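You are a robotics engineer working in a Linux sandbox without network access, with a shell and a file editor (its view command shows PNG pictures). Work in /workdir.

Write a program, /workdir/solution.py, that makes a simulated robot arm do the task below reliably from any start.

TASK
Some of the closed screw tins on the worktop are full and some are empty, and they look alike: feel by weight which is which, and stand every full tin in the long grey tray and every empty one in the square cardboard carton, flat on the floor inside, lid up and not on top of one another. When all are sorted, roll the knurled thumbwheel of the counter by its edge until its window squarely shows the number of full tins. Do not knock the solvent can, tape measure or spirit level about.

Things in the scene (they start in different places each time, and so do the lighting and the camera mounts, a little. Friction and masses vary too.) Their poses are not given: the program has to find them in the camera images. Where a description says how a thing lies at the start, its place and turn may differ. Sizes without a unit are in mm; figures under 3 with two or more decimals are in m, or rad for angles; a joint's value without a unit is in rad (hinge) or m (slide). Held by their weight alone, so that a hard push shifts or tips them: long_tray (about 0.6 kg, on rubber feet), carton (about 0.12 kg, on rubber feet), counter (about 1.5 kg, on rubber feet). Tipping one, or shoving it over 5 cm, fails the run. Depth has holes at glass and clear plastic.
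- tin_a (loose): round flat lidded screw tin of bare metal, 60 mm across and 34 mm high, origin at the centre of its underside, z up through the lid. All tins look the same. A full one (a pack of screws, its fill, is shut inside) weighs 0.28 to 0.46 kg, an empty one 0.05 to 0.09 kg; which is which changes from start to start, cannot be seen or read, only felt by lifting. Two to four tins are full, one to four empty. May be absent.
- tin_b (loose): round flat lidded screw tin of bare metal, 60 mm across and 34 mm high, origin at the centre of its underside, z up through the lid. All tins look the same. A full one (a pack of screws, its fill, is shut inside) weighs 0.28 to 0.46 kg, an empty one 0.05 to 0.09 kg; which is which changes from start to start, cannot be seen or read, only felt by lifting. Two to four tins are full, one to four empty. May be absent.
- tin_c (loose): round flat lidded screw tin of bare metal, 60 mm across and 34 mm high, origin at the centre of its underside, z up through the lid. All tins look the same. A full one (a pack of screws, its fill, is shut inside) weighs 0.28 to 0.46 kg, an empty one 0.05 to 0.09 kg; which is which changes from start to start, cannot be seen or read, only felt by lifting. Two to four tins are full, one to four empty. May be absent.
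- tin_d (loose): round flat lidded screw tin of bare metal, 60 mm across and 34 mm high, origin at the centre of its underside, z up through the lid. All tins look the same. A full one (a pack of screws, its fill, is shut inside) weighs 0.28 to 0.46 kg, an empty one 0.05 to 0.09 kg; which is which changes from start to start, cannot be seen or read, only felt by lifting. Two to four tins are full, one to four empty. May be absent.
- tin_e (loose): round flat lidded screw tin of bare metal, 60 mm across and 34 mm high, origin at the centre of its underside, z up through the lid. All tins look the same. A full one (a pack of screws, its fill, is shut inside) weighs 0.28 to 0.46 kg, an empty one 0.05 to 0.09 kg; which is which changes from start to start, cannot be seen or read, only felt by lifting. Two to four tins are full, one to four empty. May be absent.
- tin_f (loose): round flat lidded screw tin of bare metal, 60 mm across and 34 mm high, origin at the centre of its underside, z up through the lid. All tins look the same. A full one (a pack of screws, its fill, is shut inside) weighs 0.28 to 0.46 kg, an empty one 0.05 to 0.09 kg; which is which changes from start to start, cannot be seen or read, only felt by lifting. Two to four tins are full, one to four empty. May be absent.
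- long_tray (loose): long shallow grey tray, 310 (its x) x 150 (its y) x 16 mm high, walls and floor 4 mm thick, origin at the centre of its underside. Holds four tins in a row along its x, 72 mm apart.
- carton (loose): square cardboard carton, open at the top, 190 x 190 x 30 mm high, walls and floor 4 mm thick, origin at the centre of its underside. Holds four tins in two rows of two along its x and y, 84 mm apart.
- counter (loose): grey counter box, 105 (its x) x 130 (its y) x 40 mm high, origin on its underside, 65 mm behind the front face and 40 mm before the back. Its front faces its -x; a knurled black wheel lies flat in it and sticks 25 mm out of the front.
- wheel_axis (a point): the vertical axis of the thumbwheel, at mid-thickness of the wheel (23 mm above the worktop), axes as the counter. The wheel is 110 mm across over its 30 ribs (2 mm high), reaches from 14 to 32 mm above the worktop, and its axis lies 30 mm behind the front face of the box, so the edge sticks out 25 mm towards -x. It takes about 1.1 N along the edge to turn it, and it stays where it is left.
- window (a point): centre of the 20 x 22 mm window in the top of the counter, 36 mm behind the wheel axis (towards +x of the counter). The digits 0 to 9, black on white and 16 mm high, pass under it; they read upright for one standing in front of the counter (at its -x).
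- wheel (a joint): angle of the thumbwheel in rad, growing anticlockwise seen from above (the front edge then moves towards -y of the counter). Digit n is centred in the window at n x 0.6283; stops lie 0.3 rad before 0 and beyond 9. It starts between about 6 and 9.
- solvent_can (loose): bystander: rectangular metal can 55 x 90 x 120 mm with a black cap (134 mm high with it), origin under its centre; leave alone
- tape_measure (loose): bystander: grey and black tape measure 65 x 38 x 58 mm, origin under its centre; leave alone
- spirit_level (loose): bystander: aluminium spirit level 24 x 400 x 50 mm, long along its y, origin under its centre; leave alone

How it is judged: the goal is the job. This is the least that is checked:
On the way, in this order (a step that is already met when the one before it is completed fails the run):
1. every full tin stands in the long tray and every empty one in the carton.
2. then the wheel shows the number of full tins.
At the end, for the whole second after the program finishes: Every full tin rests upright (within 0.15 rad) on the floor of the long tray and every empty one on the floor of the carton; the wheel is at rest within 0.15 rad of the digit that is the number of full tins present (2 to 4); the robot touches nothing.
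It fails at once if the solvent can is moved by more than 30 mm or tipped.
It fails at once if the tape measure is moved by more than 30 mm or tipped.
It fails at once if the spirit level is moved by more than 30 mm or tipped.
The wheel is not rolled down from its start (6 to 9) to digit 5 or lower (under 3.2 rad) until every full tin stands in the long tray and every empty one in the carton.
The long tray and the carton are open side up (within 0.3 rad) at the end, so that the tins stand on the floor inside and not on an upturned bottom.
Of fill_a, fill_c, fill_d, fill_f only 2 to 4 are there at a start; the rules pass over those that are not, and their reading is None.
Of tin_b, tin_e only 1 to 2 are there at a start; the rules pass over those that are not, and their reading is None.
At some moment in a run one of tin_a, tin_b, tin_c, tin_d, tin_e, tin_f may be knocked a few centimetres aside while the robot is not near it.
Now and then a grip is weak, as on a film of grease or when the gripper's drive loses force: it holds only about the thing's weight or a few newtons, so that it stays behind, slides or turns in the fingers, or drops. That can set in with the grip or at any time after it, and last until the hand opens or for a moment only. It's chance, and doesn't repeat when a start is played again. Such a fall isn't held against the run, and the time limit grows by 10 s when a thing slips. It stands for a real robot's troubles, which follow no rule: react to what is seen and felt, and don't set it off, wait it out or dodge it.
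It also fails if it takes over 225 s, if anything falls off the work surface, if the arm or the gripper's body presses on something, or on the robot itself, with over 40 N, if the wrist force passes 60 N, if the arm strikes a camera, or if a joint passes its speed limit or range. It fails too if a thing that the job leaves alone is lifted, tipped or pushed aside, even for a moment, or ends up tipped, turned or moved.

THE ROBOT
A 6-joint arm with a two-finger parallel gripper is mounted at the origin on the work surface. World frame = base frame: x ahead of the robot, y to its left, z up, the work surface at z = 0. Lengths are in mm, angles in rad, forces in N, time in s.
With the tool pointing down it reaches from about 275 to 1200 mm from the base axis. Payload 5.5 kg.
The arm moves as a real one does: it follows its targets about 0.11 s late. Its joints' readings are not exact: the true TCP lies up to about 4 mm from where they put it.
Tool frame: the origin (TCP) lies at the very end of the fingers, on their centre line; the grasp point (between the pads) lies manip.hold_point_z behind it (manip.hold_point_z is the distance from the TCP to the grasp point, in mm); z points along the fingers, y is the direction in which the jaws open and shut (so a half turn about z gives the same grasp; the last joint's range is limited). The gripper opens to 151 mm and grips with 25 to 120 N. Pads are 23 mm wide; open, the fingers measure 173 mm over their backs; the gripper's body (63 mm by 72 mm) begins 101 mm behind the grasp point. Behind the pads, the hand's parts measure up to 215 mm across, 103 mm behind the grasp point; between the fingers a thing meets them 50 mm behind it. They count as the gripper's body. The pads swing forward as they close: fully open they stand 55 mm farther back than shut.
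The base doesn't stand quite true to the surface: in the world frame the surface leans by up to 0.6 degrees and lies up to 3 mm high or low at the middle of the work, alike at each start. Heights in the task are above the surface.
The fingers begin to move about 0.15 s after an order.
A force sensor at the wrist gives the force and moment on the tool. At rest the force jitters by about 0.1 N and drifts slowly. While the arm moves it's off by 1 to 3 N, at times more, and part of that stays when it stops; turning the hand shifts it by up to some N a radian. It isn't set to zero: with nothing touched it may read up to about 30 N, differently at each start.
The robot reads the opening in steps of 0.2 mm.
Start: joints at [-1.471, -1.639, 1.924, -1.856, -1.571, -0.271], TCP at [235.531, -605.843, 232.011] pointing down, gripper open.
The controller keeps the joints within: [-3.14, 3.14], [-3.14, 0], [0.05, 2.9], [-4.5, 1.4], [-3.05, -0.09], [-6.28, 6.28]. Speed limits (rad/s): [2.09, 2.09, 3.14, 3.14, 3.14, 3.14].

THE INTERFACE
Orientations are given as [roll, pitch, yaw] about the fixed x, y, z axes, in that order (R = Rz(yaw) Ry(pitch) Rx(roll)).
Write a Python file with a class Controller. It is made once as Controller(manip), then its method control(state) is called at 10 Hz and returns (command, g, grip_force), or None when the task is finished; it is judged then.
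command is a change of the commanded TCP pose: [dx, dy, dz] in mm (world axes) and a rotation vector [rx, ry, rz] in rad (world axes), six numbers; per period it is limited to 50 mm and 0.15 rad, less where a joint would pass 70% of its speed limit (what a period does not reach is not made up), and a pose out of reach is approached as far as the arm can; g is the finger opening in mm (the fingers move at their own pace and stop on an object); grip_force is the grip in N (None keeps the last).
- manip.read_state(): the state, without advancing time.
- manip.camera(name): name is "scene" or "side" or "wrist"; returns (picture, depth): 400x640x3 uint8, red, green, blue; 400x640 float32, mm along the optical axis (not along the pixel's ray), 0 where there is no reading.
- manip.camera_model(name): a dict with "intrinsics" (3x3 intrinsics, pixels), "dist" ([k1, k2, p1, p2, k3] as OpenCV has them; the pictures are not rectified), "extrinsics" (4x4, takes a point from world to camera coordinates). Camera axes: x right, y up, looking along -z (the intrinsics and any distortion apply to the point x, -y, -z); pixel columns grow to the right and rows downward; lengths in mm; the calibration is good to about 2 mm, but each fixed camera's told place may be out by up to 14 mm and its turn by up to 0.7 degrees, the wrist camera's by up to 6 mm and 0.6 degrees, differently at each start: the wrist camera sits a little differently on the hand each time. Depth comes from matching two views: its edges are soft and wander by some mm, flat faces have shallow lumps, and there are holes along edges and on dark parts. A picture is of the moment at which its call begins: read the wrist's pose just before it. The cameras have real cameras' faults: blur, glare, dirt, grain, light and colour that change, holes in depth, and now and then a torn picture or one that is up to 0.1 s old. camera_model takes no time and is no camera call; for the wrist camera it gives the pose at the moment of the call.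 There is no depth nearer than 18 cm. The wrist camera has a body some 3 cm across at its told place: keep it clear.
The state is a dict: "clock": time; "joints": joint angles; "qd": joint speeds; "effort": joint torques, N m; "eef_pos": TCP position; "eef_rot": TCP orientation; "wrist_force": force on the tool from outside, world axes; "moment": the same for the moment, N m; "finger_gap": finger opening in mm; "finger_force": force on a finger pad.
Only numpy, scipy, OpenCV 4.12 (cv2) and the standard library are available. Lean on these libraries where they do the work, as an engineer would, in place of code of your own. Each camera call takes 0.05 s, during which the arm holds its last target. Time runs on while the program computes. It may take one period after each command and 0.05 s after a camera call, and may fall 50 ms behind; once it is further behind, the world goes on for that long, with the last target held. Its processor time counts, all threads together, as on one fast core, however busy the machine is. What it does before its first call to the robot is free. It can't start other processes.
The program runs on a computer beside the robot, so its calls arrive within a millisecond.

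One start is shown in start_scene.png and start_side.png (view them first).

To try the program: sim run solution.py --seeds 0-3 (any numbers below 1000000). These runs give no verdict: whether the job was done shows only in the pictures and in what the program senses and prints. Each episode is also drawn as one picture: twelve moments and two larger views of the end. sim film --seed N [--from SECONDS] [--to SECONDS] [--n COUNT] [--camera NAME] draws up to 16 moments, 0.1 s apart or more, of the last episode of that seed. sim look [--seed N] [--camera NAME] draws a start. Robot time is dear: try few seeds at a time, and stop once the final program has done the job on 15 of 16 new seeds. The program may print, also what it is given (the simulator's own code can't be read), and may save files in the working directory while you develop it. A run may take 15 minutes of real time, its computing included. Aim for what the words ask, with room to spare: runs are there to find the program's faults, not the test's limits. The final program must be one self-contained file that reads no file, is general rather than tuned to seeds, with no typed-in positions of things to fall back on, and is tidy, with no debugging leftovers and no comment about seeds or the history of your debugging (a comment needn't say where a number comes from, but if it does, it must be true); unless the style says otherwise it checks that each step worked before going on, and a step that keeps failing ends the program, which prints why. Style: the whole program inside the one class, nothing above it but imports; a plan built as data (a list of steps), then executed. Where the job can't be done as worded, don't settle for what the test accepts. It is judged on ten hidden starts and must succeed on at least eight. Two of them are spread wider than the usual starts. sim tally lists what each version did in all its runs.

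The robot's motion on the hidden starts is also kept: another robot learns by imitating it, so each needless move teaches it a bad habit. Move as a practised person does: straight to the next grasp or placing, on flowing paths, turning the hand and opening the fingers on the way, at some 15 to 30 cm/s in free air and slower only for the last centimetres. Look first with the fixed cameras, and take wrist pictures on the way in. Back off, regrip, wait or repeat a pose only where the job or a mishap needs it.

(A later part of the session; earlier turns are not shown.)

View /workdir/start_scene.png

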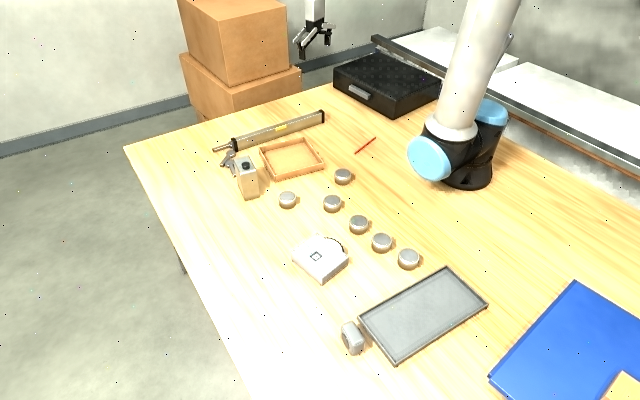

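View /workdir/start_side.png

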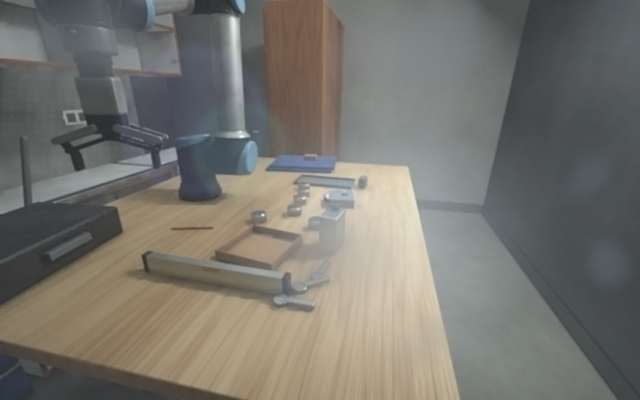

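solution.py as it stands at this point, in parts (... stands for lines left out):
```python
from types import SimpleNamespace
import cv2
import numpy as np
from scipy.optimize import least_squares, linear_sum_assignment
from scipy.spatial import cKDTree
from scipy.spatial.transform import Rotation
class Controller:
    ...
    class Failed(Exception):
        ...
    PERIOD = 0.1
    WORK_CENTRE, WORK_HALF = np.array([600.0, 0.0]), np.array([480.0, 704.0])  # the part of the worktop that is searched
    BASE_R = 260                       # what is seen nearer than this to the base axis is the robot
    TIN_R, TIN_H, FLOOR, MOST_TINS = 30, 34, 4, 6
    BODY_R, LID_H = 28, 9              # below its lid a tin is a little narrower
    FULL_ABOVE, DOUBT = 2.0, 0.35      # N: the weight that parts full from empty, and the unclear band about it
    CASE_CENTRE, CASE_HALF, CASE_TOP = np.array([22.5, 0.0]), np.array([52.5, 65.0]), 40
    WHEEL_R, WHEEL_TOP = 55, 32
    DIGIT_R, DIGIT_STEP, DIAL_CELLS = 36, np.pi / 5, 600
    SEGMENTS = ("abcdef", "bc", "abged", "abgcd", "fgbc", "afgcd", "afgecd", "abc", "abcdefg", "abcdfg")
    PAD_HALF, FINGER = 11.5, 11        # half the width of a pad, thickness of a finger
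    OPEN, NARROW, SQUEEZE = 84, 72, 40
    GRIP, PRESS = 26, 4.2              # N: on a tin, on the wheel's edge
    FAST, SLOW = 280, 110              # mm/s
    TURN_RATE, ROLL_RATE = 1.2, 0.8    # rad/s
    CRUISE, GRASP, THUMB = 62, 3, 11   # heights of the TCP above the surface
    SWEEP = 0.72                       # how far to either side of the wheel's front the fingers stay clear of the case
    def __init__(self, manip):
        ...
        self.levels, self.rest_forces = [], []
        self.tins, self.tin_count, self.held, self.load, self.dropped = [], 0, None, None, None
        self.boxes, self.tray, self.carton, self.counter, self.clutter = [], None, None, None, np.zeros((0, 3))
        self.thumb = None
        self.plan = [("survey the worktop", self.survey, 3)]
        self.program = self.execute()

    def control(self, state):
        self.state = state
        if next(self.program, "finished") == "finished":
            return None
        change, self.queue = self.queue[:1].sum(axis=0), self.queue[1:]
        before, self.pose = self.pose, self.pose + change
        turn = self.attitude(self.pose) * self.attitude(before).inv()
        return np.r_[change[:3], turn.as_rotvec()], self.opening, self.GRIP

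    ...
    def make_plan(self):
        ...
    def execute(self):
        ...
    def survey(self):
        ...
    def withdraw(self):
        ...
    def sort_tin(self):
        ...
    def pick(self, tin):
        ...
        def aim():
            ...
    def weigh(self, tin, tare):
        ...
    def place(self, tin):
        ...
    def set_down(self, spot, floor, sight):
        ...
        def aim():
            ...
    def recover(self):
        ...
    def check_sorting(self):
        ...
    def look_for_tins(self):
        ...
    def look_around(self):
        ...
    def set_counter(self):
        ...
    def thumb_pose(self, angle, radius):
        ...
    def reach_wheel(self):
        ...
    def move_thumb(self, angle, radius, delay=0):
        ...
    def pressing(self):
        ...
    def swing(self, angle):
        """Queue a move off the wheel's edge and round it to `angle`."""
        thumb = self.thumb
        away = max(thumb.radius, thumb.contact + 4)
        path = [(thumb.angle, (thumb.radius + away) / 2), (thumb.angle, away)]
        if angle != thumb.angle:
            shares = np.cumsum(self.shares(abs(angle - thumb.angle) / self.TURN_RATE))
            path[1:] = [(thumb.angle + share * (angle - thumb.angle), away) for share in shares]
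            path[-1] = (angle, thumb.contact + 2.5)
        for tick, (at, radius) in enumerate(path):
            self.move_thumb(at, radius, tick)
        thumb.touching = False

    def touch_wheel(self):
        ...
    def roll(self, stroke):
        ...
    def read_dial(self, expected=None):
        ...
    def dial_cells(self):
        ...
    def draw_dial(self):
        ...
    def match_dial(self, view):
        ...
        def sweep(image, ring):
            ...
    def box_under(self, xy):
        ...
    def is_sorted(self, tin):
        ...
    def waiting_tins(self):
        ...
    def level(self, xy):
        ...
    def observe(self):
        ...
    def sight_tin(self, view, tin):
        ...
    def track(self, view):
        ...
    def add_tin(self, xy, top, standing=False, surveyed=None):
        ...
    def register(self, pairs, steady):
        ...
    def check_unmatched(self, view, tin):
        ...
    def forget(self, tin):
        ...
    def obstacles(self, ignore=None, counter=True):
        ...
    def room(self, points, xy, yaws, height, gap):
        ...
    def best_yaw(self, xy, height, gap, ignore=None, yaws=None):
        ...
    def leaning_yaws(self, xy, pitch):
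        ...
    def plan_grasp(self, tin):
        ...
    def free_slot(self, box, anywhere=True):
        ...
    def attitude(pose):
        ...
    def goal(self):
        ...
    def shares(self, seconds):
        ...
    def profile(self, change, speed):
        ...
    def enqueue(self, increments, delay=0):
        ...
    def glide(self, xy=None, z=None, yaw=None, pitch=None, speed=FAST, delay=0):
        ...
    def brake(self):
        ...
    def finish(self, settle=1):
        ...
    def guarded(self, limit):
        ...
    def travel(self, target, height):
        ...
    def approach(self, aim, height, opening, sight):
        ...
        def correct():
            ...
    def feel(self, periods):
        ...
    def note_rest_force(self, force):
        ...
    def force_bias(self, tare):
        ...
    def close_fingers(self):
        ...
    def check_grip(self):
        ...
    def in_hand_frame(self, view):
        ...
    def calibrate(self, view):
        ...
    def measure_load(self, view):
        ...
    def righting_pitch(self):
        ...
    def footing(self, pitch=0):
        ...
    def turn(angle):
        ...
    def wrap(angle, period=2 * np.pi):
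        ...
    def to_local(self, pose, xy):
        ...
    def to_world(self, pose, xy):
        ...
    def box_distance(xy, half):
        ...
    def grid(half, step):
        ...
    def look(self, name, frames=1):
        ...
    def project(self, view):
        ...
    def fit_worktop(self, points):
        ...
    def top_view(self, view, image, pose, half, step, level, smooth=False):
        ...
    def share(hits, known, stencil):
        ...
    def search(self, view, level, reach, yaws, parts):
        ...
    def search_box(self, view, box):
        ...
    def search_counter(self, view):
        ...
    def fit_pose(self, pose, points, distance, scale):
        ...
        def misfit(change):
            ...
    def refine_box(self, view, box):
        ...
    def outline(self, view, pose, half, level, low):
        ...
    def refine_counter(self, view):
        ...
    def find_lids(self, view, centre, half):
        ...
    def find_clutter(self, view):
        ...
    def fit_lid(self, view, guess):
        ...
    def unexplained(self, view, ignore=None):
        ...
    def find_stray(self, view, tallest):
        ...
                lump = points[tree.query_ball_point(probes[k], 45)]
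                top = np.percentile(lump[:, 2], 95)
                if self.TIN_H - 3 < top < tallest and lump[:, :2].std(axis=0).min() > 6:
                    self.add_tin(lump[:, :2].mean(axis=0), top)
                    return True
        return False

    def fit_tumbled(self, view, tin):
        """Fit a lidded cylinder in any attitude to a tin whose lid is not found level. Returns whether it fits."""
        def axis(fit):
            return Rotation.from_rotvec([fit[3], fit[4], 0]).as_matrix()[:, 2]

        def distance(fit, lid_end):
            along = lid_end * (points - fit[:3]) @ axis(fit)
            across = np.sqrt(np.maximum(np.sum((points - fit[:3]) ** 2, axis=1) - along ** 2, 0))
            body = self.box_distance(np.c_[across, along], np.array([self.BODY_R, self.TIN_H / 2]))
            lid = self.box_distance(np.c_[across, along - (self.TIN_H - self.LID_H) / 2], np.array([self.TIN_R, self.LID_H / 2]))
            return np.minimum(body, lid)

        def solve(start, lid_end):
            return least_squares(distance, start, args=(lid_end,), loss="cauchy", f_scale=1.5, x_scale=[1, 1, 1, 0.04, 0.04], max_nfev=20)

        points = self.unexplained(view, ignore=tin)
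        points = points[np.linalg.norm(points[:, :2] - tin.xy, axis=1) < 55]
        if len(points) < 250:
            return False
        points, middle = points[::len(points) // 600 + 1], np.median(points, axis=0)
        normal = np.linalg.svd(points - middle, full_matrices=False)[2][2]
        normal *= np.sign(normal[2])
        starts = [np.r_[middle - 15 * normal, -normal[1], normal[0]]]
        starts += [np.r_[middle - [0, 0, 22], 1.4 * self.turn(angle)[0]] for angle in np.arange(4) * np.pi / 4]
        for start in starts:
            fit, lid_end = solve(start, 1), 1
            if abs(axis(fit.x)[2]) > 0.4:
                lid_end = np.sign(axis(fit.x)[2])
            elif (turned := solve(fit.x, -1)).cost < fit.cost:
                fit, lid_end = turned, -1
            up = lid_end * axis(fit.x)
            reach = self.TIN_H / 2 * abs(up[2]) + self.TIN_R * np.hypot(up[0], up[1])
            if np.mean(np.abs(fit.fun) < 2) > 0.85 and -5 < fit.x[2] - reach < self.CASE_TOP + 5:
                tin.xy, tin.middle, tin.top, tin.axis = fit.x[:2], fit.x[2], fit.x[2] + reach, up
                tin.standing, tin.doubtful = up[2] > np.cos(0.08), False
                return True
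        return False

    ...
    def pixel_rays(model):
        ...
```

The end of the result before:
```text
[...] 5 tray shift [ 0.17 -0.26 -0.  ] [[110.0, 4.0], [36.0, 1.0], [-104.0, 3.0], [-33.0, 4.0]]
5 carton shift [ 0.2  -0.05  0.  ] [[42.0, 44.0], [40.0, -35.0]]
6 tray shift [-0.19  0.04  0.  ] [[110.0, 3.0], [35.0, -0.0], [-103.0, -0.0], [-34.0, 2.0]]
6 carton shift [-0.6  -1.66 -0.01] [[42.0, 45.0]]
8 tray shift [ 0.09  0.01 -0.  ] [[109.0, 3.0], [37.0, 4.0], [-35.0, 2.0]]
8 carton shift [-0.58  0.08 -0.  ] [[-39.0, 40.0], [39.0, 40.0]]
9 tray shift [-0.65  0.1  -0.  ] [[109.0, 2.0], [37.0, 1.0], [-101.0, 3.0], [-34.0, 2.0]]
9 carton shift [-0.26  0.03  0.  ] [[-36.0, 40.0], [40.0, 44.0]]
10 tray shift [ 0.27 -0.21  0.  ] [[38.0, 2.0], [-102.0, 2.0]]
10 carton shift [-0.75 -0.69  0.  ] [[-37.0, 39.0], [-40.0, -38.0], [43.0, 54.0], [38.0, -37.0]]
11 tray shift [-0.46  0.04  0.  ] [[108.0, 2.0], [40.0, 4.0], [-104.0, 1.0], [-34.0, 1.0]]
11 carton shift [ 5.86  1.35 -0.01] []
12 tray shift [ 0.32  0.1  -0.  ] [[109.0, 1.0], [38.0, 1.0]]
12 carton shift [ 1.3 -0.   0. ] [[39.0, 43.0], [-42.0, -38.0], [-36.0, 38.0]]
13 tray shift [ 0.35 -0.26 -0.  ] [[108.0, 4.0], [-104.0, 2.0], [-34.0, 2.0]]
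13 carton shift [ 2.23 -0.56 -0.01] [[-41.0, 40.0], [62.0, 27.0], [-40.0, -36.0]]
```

```bash
cd /workdir; python3 - <<'E'
s=open('solution.py').read()
a="away = max(thumb.radius, thumb.contact + 4)"
assert a in s
s=s.replace(a,"away = max(thumb.radius + 3.5 * thumb.touching, thumb.contact + 4)")
open('solution.py','w').write(s)
t=open('drop.py').read()
i=t.index("    def fit_tumbled");j=t.index("    def control")
open('drop.py','w').write(t[:i]+t[j:])
E
python3 mkdev.py drop.py; sim run dev.py --seeds 7,20,21
```

```bash
cd /workdir; sed -n 1,420p solution.py
```

```text
seed 7: ran (78.32 s, 0.57 s of it while the program computed)
  peaks (forces smoothed over 0.04 s; joint_speed as a share of its limit): {'wrist_N': 12.02, 'joint_speed': 0.45}
  printed:
    5.9 s: a tin of 0.91 N, empty
       DROP 6.3 [ 538. -219.   60.   -1.    0.]
       new 7.4 wrist [ 542. -248.] 58 False
       after recover [(542.0, -248.0, 58, False, False)] 5 5
    7.4 s, sort tin 1: the tin has slipped from the fingers
       tumbled 8.1 True [ 538. -240.] 62 [ 0.06 -0.44  0.89]
       tumbled 9.3 True [ 540. -237.] 63 [ 0.06 -0.45  0.89]
    11.9 s: a tin of 0.85 N, empty
    18.4 s: a tin of 3.05 N, full
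       DROP 18.7 [443. -39.  61.  -1.   0.]
       moved 19.7 wrist 0 [427.  34.] [-0. 14.]
       new 19.7 wrist [450. -29.] 59 False
       after recover [(543.0, -265.0, 38, True, False), (450.0, -29.0, 59, False, True)] 5 5
    19.7 s, sort tin 2: the tin has slipped from the fingers
       tumbled 20.9 True [438. -32.] 60 [ 0.23 -0.97 -0.  ]
       tumbled 21.7 True [439. -32.] 60 [ 0.24 -0.97 -0.  ]
    24.3 s: a tin of 3.55 N, full
    33.8 s: a tin of 4.08 N, full
       DROP 34.4 [524. 188.  60.  -0.   0.]
       new 35.5 wrist [528. 196.] 50 False
       after recover [(543.0, -265.0, 38, True, False), (464.0, 289.0, 38, True, True), (528.0, 196.0, 50, False, True)] 5 5
    35.5 s, sort tin 3: the tin has slipped from the fingers
       tumbled 36.5 True [522. 194.] 53 [-0.02 -0.37  0.93]
       tumbled 38.7 True [523. 193.] 53 [-0.03 -0.35  0.94]
    41.2 s: a tin of 4.47 N, full
    47.8 s: a tin of 0.77 N, empty
       DROP 49.0 [ 465. -258.   61.    1.   -0.]
       new 50.2 wrist [ 459. -279.] 38 True
       after recover [(543.0, -263.0, 38, True, False), (464.0, 288.0, 38, True, True), (529.0, 287.0, 38, True, True), (459.0, -279.0, 38, True, False)] 5 5
    50.2 s, sort tin 4: the tin has slipped from the fingers
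       new 54.3 wrist [576. -36.] 34 True
       after recover [(543.0, -263.0, 38, True, False), (464.0, 288.0, 38, True, True), (529.0, 287.0, 38, True, True), (459.0, -279.0, 38, True, False), (576.0, -36.0, 34, True, None)] 5 5
    54.3 s, sort tin 4: the tin has slipped from the fingers
    57.7 s: a tin of 1.05 N, empty
    64.1 s: the counter shows 7.30 and is to show 2
    75.8 s: the counter shows 2.05
    Done.
    run 14 fix [-1.4  0.7  2.2] [  5.6 -18.9] n 5 [(7.3, 0.0), (5.57, 0.0), (3.83, 0.0), (2.05, 0.0), (2.05, 0.0)]
      final [('carton', [38.0, 39.0])] 37.8  final [('tray', [-36.0, -10.0])] 37.8  final [('tray', [31.0, -7.0])] 38.1  final [('carton', [34.0, -43.0])] 37.6  final [('carton', [-52.0, 26.0])] 37.4
seed 20: ran (88.54 s, 0.44 s of it while the program computed)
  peaks (forces smoothed over 0.04 s; joint_speed as a share of its limit): {'wrist_N': 12.78, 'joint_speed': 0.4}
  printed:
    5.3 s: a tin of 3.38 N, full
       DROP 5.6 [ 399. -117.   62.   -1.    0.]
       new 6.7 wrist [424. -94.] 34 True
       after recover [(424.0, -94.0, 34, True, True)] 5 5
    6.7 s, sort tin 1: the tin has slipped from the fingers
    10.3 s: a tin of 3.17 N, full
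    17.6 s: a tin of 0.72 N, empty
       DROP 19.3 [ 465. -252.   61.   -1.    0.]
       new 20.4 scene [ 466. -214.] 60 False
       after recover [(443.0, 333.0, 38, True, True), (466.0, -214.0, 60, False, False)] 5 5
    20.4 s, sort tin 2: the tin has slipped from the fingers
       tumbled 21.6 True [ 460. -221.] 60 [-0.2   0.98  0.01]
       tumbled 22.8 True [ 461. -221.] 60 [-0.19  0.98  0.01]
    25.4 s: a tin of 0.79 N, empty
    34.2 s: a tin of 3.51 N, full
       DROP 35.9 [583. 255.  61.  -1.  -0.]
       new 36.9 wrist [587. 323.] 64 False
       after recover [(443.0, 333.0, 38, True, True), (481.0, -325.0, 38, True, False), (587.0, 323.0, 64, False, True)] 5 5
    36.9 s, sort tin 3: the tin has slipped from the fingers
       tumbled 37.6 True [579. 320.] 65 [ 0.03  1.   -0.02]
       tumbled 39.8 True [579. 321.] 64 [0.02 1.   0.  ]
    42.3 s: a tin of 3.88 N, full
    51.3 s: a tin of 0.75 N, empty
       DROP 52.3 [ 564. -100.   82.    1.    0.]
       new 53.3 wrist [ 566. -129.] 34 True
       after recover [(445.0, 335.0, 38, True, True), (481.0, -325.0, 38, True, False), (583.0, 339.0, 38, True, True), (566.0, -129.0, 34, True, False)] 5 5
    53.3 s, sort tin 4: the tin has slipped from the fingers
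    57.2 s: a tin of 0.57 N, empty
    64.0 s: a tin of 1.09 N, empty
       DROP 64.4 [ 526. -127.   61.   -1.   -0.]
       new 65.5 scene [ 531. -137.] 33 True
       after recover [(445.0, 335.0, 38, True, True), (480.0, -327.0, 38, True, False), (583.0, 339.0, 38, True, True), (557.0, -311.0, 38, True, False), (531.0, -137.0, 33, True, False)] 5 5
    65.5 s, sort tin 5: the tin has slipped from the fingers
    69.1 s: a tin of 1.18 N, empty
    75.2 s: the counter shows 6.62 and is to show 2
    86.0 s: the counter shows 2.02
    Done.
    run 14 fix [-1.6 -0.9  2.1] [-2.7 -1.8] n 5 [(6.62, 0.0), (5.12, 0.0), (3.6, 0.0), (2.02, 0.0), (2.02, 0.0)]
      final [('tray', [-108.0, 0.0])] 38.2  final [('tray', [32.0, 5.0])] 38.4  final [('carton', [34.0, 35.0])] 38.7  final [('carton', [-45.0, 38.0])] 38.8  final [('carton', [36.0, -37.0])] 41.1
seed 21: ran (82.04 s, 0.79 s of it while the program computed)
  peaks (forces smoothed over 0.04 s; joint_speed as a share of its limit): {'wrist_N': 8.93, 'joint_speed': 0.4}
  printed:
    5.9 s: a tin of 3.47 N, full
       DROP 6.8 [452. 119.  61.  -0.   0.]
       new 7.8 wrist [465. 179.] 59 False
       after recover [(465.0, 179.0, 59, False, True)] 5 5
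    7.8 s, sort tin 1: the tin has slipped from the fingers
       tumbled 9.1 True [454. 177.] 60 [-0.07  1.   -0.01]
       tumbled 11.8 True [455. 178.] 60 [-0.09  1.    0.  ]
    14.4 s: a tin of 3.47 N, full
    23.9 s: a tin of 4.15 N, full
       DROP 24.1 [443. 245.  60.   3.   0.]
       new 25.1 wrist [459. 263.] 34 True
       after recover [(485.0, 368.0, 38, True, True), (459.0, 263.0, 34, True, True)] 5 5
    25.1 s, sort tin 2: the tin has slipped from the fingers
    29.1 s: a tin of 3.98 N, full
       moved 33.6 wrist 1 [591. -38.] [ 32. -11.]
    35.9 s: a tin of 3.45 N, full
       DROP 36.2 [479. 133.  61.   1.  -0.]
       new 38.5 wrist [509. 129.] 34 True
       after recover [(485.0, 366.0, 38, True, True), (559.0, 353.0, 38, True, True), (509.0, 129.0, 34, True, True)] 5 5
    38.5 s, sort tin 3: the tin has slipped from the fingers
    43.1 s: a tin of 3.82 N, full
    50.5 s: a tin of 1.02 N, empty
       DROP 50.5 [629. -64.  60.   1.   0.]
       new 51.6 wrist [621. -60.] 34 True
       after recover [(485.0, 365.0, 38, True, True), (559.0, 353.0, 38, True, True), (633.0, 347.0, 38, True, True), (621.0, -60.0, 34, True, False)] 5 5
    51.6 s, sort tin 4: the tin has slipped from the fingers
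    55.1 s: a tin of 0.64 N, empty
    61.2 s: a tin of 1.04 N, empty
       DROP 61.6 [ 514. -117.   61.    1.    0.]
       new 62.6 wrist [ 521. -128.] 66 False
       after recover [(485.0, 365.0, 38, True, True), (559.0, 353.0, 38, True, True), (633.0, 347.0, 38, True, True), (608.0, -198.0, 38, True, False), (521.0, -128.0, 66, False, False)] 5 5
    62.6 s, sort tin 5: the tin has slipped from the fingers
       tumbled 63.5 True [ 516. -130.] 64 [-0.   -0.01  1.  ]
    66.0 s: a tin of 0.90 N, empty
    71.3 s: the counter shows 7.23 and is to show 3
    79.4 s: the counter shows 3.03
    Done.
    run 14 fix [-3.4 -1.1  1.4] [-4.9 -6.6] n 5 [(7.23, 0.0), (5.15, 0.0), (3.03, 0.0), (3.03, 0.0)]
      final [('tray', [33.0, -3.0])] 38.2  final [('tray', [-39.0, -3.0])] 38.5  final [('tray', [-117.0, -1.0])] 37.7  final [('carton', [37.0, 35.0])] 38.4  final [('carton', [-38.0, 33.0])] 40.5
seed 7 drawn, picture: /workdir/pics/film_30_7.png
seed 20 drawn, picture: /workdir/pics/film_30_20.png
seed 21 drawn, picture: /workdir/pics/film_30_21.png
3 run
```

```text
from types import SimpleNamespace

import cv2
import numpy as np
from scipy.optimize import least_squares, linear_sum_assignment
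from scipy.spatial import cKDTree
from scipy.spatial.transform import Rotation


class Controller:
    """Sorts screw tins by their weight, then rolls the counter to the number of full ones.

    Lengths are in mm. A thing's pose is (x, y, yaw), the counter's being that of its wheel's axis. The hand's
    pose is (x, y, z, yaw, pitch); it points down at pitch 0. Each step of the plan is a generator that yields
    once per control period and raises Failed if it did not have its effect.
    """

    class Failed(Exception):
        pass

    PERIOD = 0.1
    WORK_CENTRE, WORK_HALF = np.array([600.0, 0.0]), np.array([480.0, 704.0])  # the part of the worktop that is searched
    BASE_R = 260                       # what is seen nearer than this to the base axis is the robot

    TIN_R, TIN_H, FLOOR, MOST_TINS = 30, 34, 4, 6
    BODY_R, LID_H = 28, 9              # below its lid a tin is a little narrower
    FULL_ABOVE, DOUBT = 2.0, 0.35      # N: the weight that parts full from empty, and the unclear band about it
    CASE_CENTRE, CASE_HALF, CASE_TOP = np.array([22.5, 0.0]), np.array([52.5, 65.0]), 40
    WHEEL_R, WHEEL_TOP = 55, 32
    DIGIT_R, DIGIT_STEP, DIAL_CELLS = 36, np.pi / 5, 600
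    SEGMENTS = ("abcdef", "bc", "abged", "abgcd", "fgbc", "afgcd", "afgecd", "abc", "abcdefg", "abcdfg")

    PAD_HALF, FINGER = 11.5, 11        # half the width of a pad, thickness of a finger
    OPEN, NARROW, SQUEEZE = 84, 72, 40
    GRIP, PRESS = 26, 4.2              # N: on a tin, on the wheel's edge
    FAST, SLOW = 280, 110              # mm/s
    TURN_RATE, ROLL_RATE = 1.2, 0.8    # rad/s
    CRUISE, GRASP, THUMB = 62, 3, 11   # heights of the TCP above the surface
    SWEEP = 0.72                       # how far to either side of the wheel's front the fingers stay clear of the case

    def __init__(self, manip):
        self.dial = self.draw_dial()
        self.manip = manip
        self.state = manip.read_state()
        self.pose = np.r_[self.state["eef_pos"], self.state["eef_rot"][2], 0]  # as commanded
        self.queue = np.zeros((0, 5))
        self.opening = self.state["finger_gap"]
        self.rays = {name: self.pixel_rays(manip.camera_model(name)) for name in ("scene", "wrist")}
        self.wrist_fix, self.calibrated = np.zeros(3), False
        self.scene_fix, self.scene_errors = np.zeros(2), {}
        self.levels, self.rest_forces = [], []
        self.tins, self.tin_count, self.held, self.load, self.dropped = [], 0, None, None, None
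        self.boxes, self.tray, self.carton, self.counter, self.clutter = [], None, None, None, np.zeros((0, 3))
        self.thumb = None
        self.plan = [("survey the worktop", self.survey, 3)]
        self.program = self.execute()

    def control(self, state):
        self.state = state
        if next(self.program, "finished") == "finished":
            return None
        change, self.queue = self.queue[:1].sum(axis=0), self.queue[1:]
        before, self.pose = self.pose, self.pose + change
        turn = self.attitude(self.pose) * self.attitude(before).inv()
        return np.r_[change[:3], turn.as_rotvec()], self.opening, self.GRIP

    # ------------------------------------------------------------------ the plan

    def make_plan(self):
        """The steps that follow the survey, as (name, action, tries)."""
        return [(f"sort tin {n + 1}", self.sort_tin, 5) for n in range(len(self.tins))] + [
            ("check the sorting", self.check_sorting, 4),
            ("set the counter", self.set_counter, 4),
            ("withdraw", self.withdraw, 1),
            ("check that the tins are still in place", self.check_sorting, 4),
            ("come to rest", self.withdraw, 1)]

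    def execute(self):
        while self.plan:
            name, action, tries = self.plan.pop(0)
            for _ in range(tries):
                try:
                    yield from action()
                    break
                except self.Failed as why:
                    print(f"{self.state['clock']:.1f} s, {name}: {why}")
            else:
                print(f"Stopping, because the step '{name}' keeps failing.")
                yield from self.withdraw()
                return
        print("Done.")

    def survey(self):
        """Find everything with the scene camera."""
        yield
        self.note_rest_force(self.state["wrist_force"])
        self.look("wrist", frames=3)
        view = self.look("scene", frames=3)
        self.tray = SimpleNamespace(name="tray", half=np.array([155.0, 75.0]), rim=16, period=np.pi,
                                    slots=np.array([[x, 0.0] for x in (-106.5, -35.5, 35.5, 106.5)]))
        self.carton = SimpleNamespace(name="carton", half=np.array([95.0, 95.0]), rim=30, period=np.pi / 2,
                                      slots=np.array([[x, y] for x in (-38.0, 38.0) for y in (-38.0, 38.0)]))
        for box in (self.tray, self.carton):
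            score, box.pose = self.search_box(view, box)
            if score < 0.2 or not self.refine_box(view, box):
                raise self.Failed(f"the {box.name} is not to be seen")
        score, self.counter = self.search_counter(view)
        if score < 0.6 or not self.refine_counter(view):
            raise self.Failed("the counter is not to be seen")
        self.boxes = [self.tray, self.carton]
        self.tins = []
        for lid in self.find_lids(view, self.WORK_CENTRE, 600):
            if lid.sure:
                self.add_tin(lid.xy, lid.top, standing=True, surveyed=lid.xy)
        self.tin_count = len(self.tins)
        for _ in range(self.MOST_TINS - self.tin_count):
            if not self.find_stray(view, tallest=self.TIN_H + 8):
                break
        if len(self.tins) < 3:
            raise self.Failed(f"only {len(self.tins)} tins are to be seen")
        self.clutter = self.find_clutter(view)
        self.plan += self.make_plan()

    def withdraw(self):
        if self.levels and self.goal()[2] < self.level(self.pose[:2]) + self.CRUISE - 5:
            self.glide(z=self.level(self.pose[:2]) + self.CRUISE + 20, speed=200)
        yield from self.finish()

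    # ------------------------------------------------------------------ sorting

    def sort_tin(self):
        """Take the nearest tin that is not yet in its place, weigh it and put it away."""
        waiting = self.waiting_tins()
        if not waiting:
            return
        tin = min(waiting, key=lambda t: np.linalg.norm(t.xy - self.pose[:2]) - 1000 * (t.top > self.TIN_H + 12))
        try:
            tare = yield from self.pick(tin)
            yield from self.weigh(tin, tare)
            yield from self.place(tin)
        except self.Failed:
            yield from self.recover()
            raise

    def pick(self, tin):
        """Grip a tin. Returns what the force sensor read before the fingers touched it."""
        def aim():
            if not any(tin is t for t in self.tins):
                raise self.Failed("the tin is no longer where it was")
            grasp.yaw, grasp.height, grasp.gap = self.plan_grasp(tin)
            return np.append(tin.xy, grasp.yaw)

        grasp = SimpleNamespace(gap=self.plan_grasp(tin)[2])
        hover = tin.top + 3 if tin.standing else max(tin.top + 14, self.CRUISE)
        if not (yield from self.approach(aim, hover, grasp.gap, lambda view: self.sight_tin(view, tin))):
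            if tin.doubtful and len(self.tins) > self.tin_count:
                self.forget(tin)
            raise self.Failed("the wrist camera does not make out the tin")
        self.opening = grasp.gap
        self.glide(z=self.level(tin.xy) + grasp.height, speed=self.SLOW)
        if not (yield from self.guarded(10)):
            raise self.Failed("the fingers met something on the way down")
        yield
        if grasp.gap == self.OPEN:  # from this far open, the fingers reach the tin only after the reading
            self.opening = self.SQUEEZE
        tare = yield from self.feel(2)
        self.note_rest_force(tare)
        self.opening = self.SQUEEZE
        yield from self.close_fingers()
        self.forget(tin)
        self.held, tin.surveyed = tin, None
        lean = np.arctan2(tin.axis[:2] @ self.turn(self.pose[3])[:, 0], tin.axis[2])
        self.load = np.array([0.0, grasp.height - tin.middle, lean])
        self.check_grip()
        return tare

    def weigh(self, tin, tare):
        """Lift the tin clear and feel its weight."""
        self.glide(z=self.pose[2] + self.CRUISE - self.GRASP, speed=200)
        yield from self.finish()
        self.observe()
        weight = tare[2] - (yield from self.feel(3))[2]
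        if abs(weight - self.FULL_ABOVE) < self.DOUBT:
            weight = tare[2] - (yield from self.feel(8))[2]
        self.check_grip()
        if abs(weight - self.FULL_ABOVE) < self.DOUBT or not -0.5 < weight < 6:
            raise self.Failed(f"a weight of {weight:.2f} N is neither full nor empty")
        tin.full = bool(weight > self.FULL_ABOVE)
        print(f"{self.state['clock']:.1f} s: a tin of {weight:.2f} N, {'full' if tin.full else 'empty'}")

    def place(self, tin):
        """Stand the held tin on a free spot in its container."""
        box = self.tray if tin.full else self.carton
        slot = self.free_slot(box)
        if slot is None:
            raise self.Failed(f"there is no room in the {box.name}")
        yield from self.set_down(lambda: self.to_world(box.pose, slot), self.FLOOR,
                                 lambda view: view.blur < 3 and self.refine_box(view, box))

    def set_down(self, spot, floor, sight):
        """Carry the held tin to `spot()`, lower it onto the floor there, let go, and look at it while rising."""
        def aim():
            pitch = self.righting_pitch()
            yaws = self.leaning_yaws(spot(), pitch) if pitch else None
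            yaw, _ = self.best_yaw(spot(), self.GRASP + floor, self.NARROW, yaws=yaws)
            return np.append(spot() - self.footing(pitch)[0] * self.turn(yaw)[:, 0], yaw)

        if not (yield from self.approach(aim, self.footing()[1] + 43, self.SQUEEZE, sight)):
            raise self.Failed("the wrist camera does not make out the container")
        if pitch := self.righting_pitch():
            self.glide(pitch=pitch)
            yield from self.finish()
        self.glide(z=self.level(spot()) + floor + self.footing(pitch)[1] + 0.5, speed=self.SLOW)
        yield from self.guarded(9)
        yield
        tin, self.held, self.opening = self.held, None, self.NARROW
        tin.xy, tin.top, tin.middle = spot(), self.TIN_H + floor, self.TIN_H / 2 + floor
        self.tins.append(tin)
        self.track(self.look("scene"))
        tin.standing = False  # until it has been seen so out of the fingers
        for _ in range(10):
            yield
            if self.state["finger_gap"] > 2 * self.TIN_R + 4:
                break
        self.glide(z=self.level(tin.xy) + self.CRUISE, speed=200)
        if pitch:
            self.glide(pitch=0, delay=3)
            yield from self.finish()
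        while len(self.queue) > 2:
            yield
        self.observe()

    def recover(self):
        """After a mishap: get the hand empty and clear, and find out where the tins are."""
        if self.held is not None and self.state["finger_gap"] > 2 * self.TIN_R - 6:
            spot = self.held.xy
            try:
                yield from self.set_down(lambda: spot, self.FLOOR * (self.box_under(spot) is not None), lambda view: True)
                return
            except self.Failed as why:
                print(f"{self.state['clock']:.1f} s, while putting the tin back: {why}")
        self.brake()
        self.dropped, self.held = self.held, None
        self.opening = max(self.opening, self.NARROW)
        self.glide(z=max(self.goal()[2], self.level(self.pose[:2]) + self.CRUISE + 20), pitch=0, speed=200)
        yield from self.finish()
        self.look_for_tins()
        if len(self.tins) < self.tin_count:
            yield from self.look_around()

    def check_sorting(self):
        """Make sure that every tin has been seen standing in its container; put right any that is not."""
        self.track(self.look("scene"))
        for _ in range(self.tin_count):
            if len(self.tins) < self.tin_count:
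                yield from self.look_around()
            for tin in [t for t in self.tins if not t.standing and self.is_sorted(t)]:
                aim = lambda: np.append(tin.xy, self.goal()[3])
                yield from self.approach(aim, self.CRUISE + 20, self.OPEN, lambda view: self.sight_tin(view, tin))
            if not self.waiting_tins():
                break
            yield from self.sort_tin()
        in_place = sum(tin.standing and self.is_sorted(tin) for tin in self.tins)
        if in_place < max(self.tin_count, len(self.tins)):
            raise self.Failed(f"only {in_place} of {self.tin_count} tins are seen in their places")

    def look_for_tins(self):
        view = self.look("wrist")
        for box in self.boxes:
            if np.linalg.norm(box.pose[:2] - self.pose[:2]) < 160:
                self.refine_box(view, box)
        self.track(view)
        self.track(self.look("scene", frames=3))

    def look_around(self):
        """Draw the hand up and back, so that both cameras see what lies beneath it."""
        self.glide(xy=self.goal()[:2] - 50 * self.turn(self.pose[3])[:, 0], z=self.level(self.pose[:2]) + 230)
        yield from self.finish()
        self.look_for_tins()

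    # ------------------------------------------------------------------ the counter

    def set_counter(self):
        """Roll the wheel, in strokes along its edge, until it shows the number of full tins."""
        count = sum(bool(tin.full) for tin in self.tins)
        target = count * self.DIGIT_STEP
        low, high = yield from self.reach_wheel()
        try:
            angle = yield from self.read_dial()
            print(f"{self.state['clock']:.1f} s: the counter shows {angle / self.DIGIT_STEP:.2f} and is to show {count}")
            for _ in range(12):
                turn = target - angle
                if abs(turn) < 0.04:
                    break
                stroke = turn / np.ceil(abs(turn) / (high - low - 0.06))
                if not low - 0.01 <= self.thumb.angle + stroke <= high + 0.01:
                    self.swing(high if stroke < 0 else low)
                    yield from self.finish(settle=0)
                if not self.thumb.touching:
                    yield from self.touch_wheel()
                yield from self.roll(stroke)
                before, angle = angle, (yield from self.read_dial(expected=angle + stroke))
                if abs(angle - before - stroke) > 0.1 + 0.5 * abs(stroke):
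                    raise self.Failed(f"the wheel turned by {angle - before:.2f} rad in a stroke of {stroke:.2f} rad")
        finally:
            self.swing(self.thumb.angle)
        yield from self.finish(settle=0)
        angle = yield from self.read_dial()
        if abs(angle - target) > 0.07:
            raise self.Failed(f"the counter shows {angle / self.DIGIT_STEP:.2f}")
        print(f"{self.state['clock']:.1f} s: the counter shows {angle / self.DIGIT_STEP:.2f}")

    def thumb_pose(self, angle, radius):
        """The hand's pose with the edges of its shut fingers facing the wheel's axis, `angle` round from the front."""
        return np.append(self.to_world(self.counter, -radius * self.turn(angle)[:, 0]), self.counter[2] + angle)

    def reach_wheel(self):
        """Bring the shut fingers down beside the wheel. Returns the range of angles that is free for a stroke."""
        contact = self.WHEEL_R + self.PAD_HALF
        points = self.obstacles(counter=False)
        angles = np.linspace(-self.SWEEP, self.SWEEP, 25)
        poses = [self.thumb_pose(angle, contact + 3) for angle in angles]
        free = np.array([self.room(points, pose[:2], pose[2:], self.THUMB, 0)[0] > 7 for pose in poses])
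        run = max(np.split(np.arange(len(free)), np.flatnonzero(~free)), key=len)
        run = angles[run[free[run]]]
        if len(run) < 5:
            raise self.Failed("there is no room in front of the wheel")
        if not (yield from self.approach(lambda: self.thumb_pose(run[-1], contact + 6), self.CASE_TOP + 10, 0,
                                         lambda view: view.blur < 3 and self.refine_counter(view))):
            raise self.Failed("the wrist camera does not make out the counter")
        self.glide(z=self.level(self.goal()[:2]) + self.THUMB, speed=self.SLOW)
        if not (yield from self.guarded(10)):
            raise self.Failed("the fingers met something on the way down")
        yield
        tare = yield from self.feel(2)
        self.note_rest_force(tare)
        self.thumb = SimpleNamespace(angle=run[-1], radius=contact + 6, contact=contact + 0.7, touching=False,
                                     bias=self.force_bias(tare))
        return run[0], run[-1]

    def move_thumb(self, angle, radius, delay=0):
        self.thumb.angle, self.thumb.radius = angle, radius
        dx, dy, turn = self.thumb_pose(angle, radius) - self.goal()[[0, 1, 3]]
        self.enqueue(np.array([[dx, dy, 0, turn, 0]]), delay)

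    def pressing(self):
        """The force with which the fingers press towards the wheel's axis."""
        yaw = self.state["eef_rot"][2]
        return -(self.state["wrist_force"][:2] - self.thumb.bias(yaw)) @ self.turn(yaw)[:, 0]

    def swing(self, angle):
        """Queue a move off the wheel's edge and round it to `angle`."""
        thumb = self.thumb
        away = max(thumb.radius + 3.5 * thumb.touching, thumb.contact + 4)
        path = [(thumb.angle, (thumb.radius + away) / 2), (thumb.angle, away)]
        if angle != thumb.angle:
            shares = np.cumsum(self.shares(abs(angle - thumb.angle) / self.TURN_RATE))
            path[1:] = [(thumb.angle + share * (angle - thumb.angle), away) for share in shares]
            path[-1] = (angle, thumb.contact + 2.5)
        for tick, (at, radius) in enumerate(path):
            self.move_thumb(at, radius, tick)
        thumb.touching = False

    def touch_wheel(self):
        """Close in on the wheel's edge until the fingers press on it."""
        thumb = self.thumb
        while (force := self.pressing()) < 0.6 * self.PRESS or thumb.radius > thumb.contact + 3:
            if thumb.radius < self.WHEEL_R + self.PAD_HALF - 5:
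                raise self.Failed("the fingers do not feel the wheel")
            step = np.clip(0.7 * (thumb.radius - thumb.contact - 0.3), 0.28 if force < 1 else 0.08, 2.5)
            self.move_thumb(thumb.angle, thumb.radius - step)
            yield
        thumb.touching, thumb.contact = True, thumb.radius + 0.4

    def roll(self, stroke):
        """Carry the wheel's edge along, turning the hand with it and holding the pressure."""
        thumb = self.thumb
        for share in self.shares(abs(stroke) / self.ROLL_RATE):
            excess = self.pressing() - self.PRESS
            if excess > 15:
                raise self.Failed("the fingers are jammed at the wheel")
            self.move_thumb(thumb.angle + share * stroke, thumb.radius + np.clip(0.04 * excess, -0.2, 0.5))
            yield
        yield

    def read_dial(self, expected=None):
        """The wheel's angle, from the digits in the window and on the part that sticks out.

        Half-hidden digits can look alike; an `expected` angle settles a near tie.
        """
        angles = self.wrap(np.arange(self.DIAL_CELLS) * 2 * np.pi / self.DIAL_CELLS - 4.5 * self.DIGIT_STEP) + 4.5 * self.DIGIT_STEP
        favour = 0 if expected is None else 0.06 * (np.abs(self.wrap(angles - expected)) < 0.2)
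        matches = []
        for _ in range(5):
            matches.append(self.match_dial(self.look("wrist")))
            score = np.mean(matches, axis=0) + favour
            best = int(np.argmax(score))
            if score[best] > 0.6 and score[best] > np.roll(score, -best)[25:-25].max() + 0.04:
                break
            yield
        if score[best] < 0.4:
            raise self.Failed("the digits cannot be read")
        return angles[best]

    def dial_cells(self):
        """Points of the ring of digits, by angle and radius."""
        angles = np.arange(self.DIAL_CELLS) * 2 * np.pi / self.DIAL_CELLS
        return np.c_[np.cos(angles), np.sin(angles)][:, None] * (self.DIGIT_R + np.arange(-9.5, 10, 0.5))[:, None]

    def draw_dial(self):
        """How dark each point of the ring is with the wheel at zero. The digits are made of straight segments."""
        up, left = 7.2, 3.5
        bars = {"a": (up, 0, 0, left), "g": (0, 0, 0, left), "d": (-up, 0, 0, left),
                "f": (up / 2, left, up / 2, 0), "b": (up / 2, -left, up / 2, 0),
                "e": (-up / 2, left, up / 2, 0), "c": (-up / 2, -left, up / 2, 0)}  # centre and half size
        cells, dial = self.dial_cells(), 0
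        for digit, segments in enumerate(self.SEGMENTS):
            local = cells @ self.turn(-digit * self.DIGIT_STEP) - [self.DIGIT_R, 0]
            distance = np.min([self.box_distance(local - bars[s][:2], np.array(bars[s][2:])) for s in segments], axis=0)
            dial = dial + np.exp(-0.5 * (distance / 0.9) ** 2)
```

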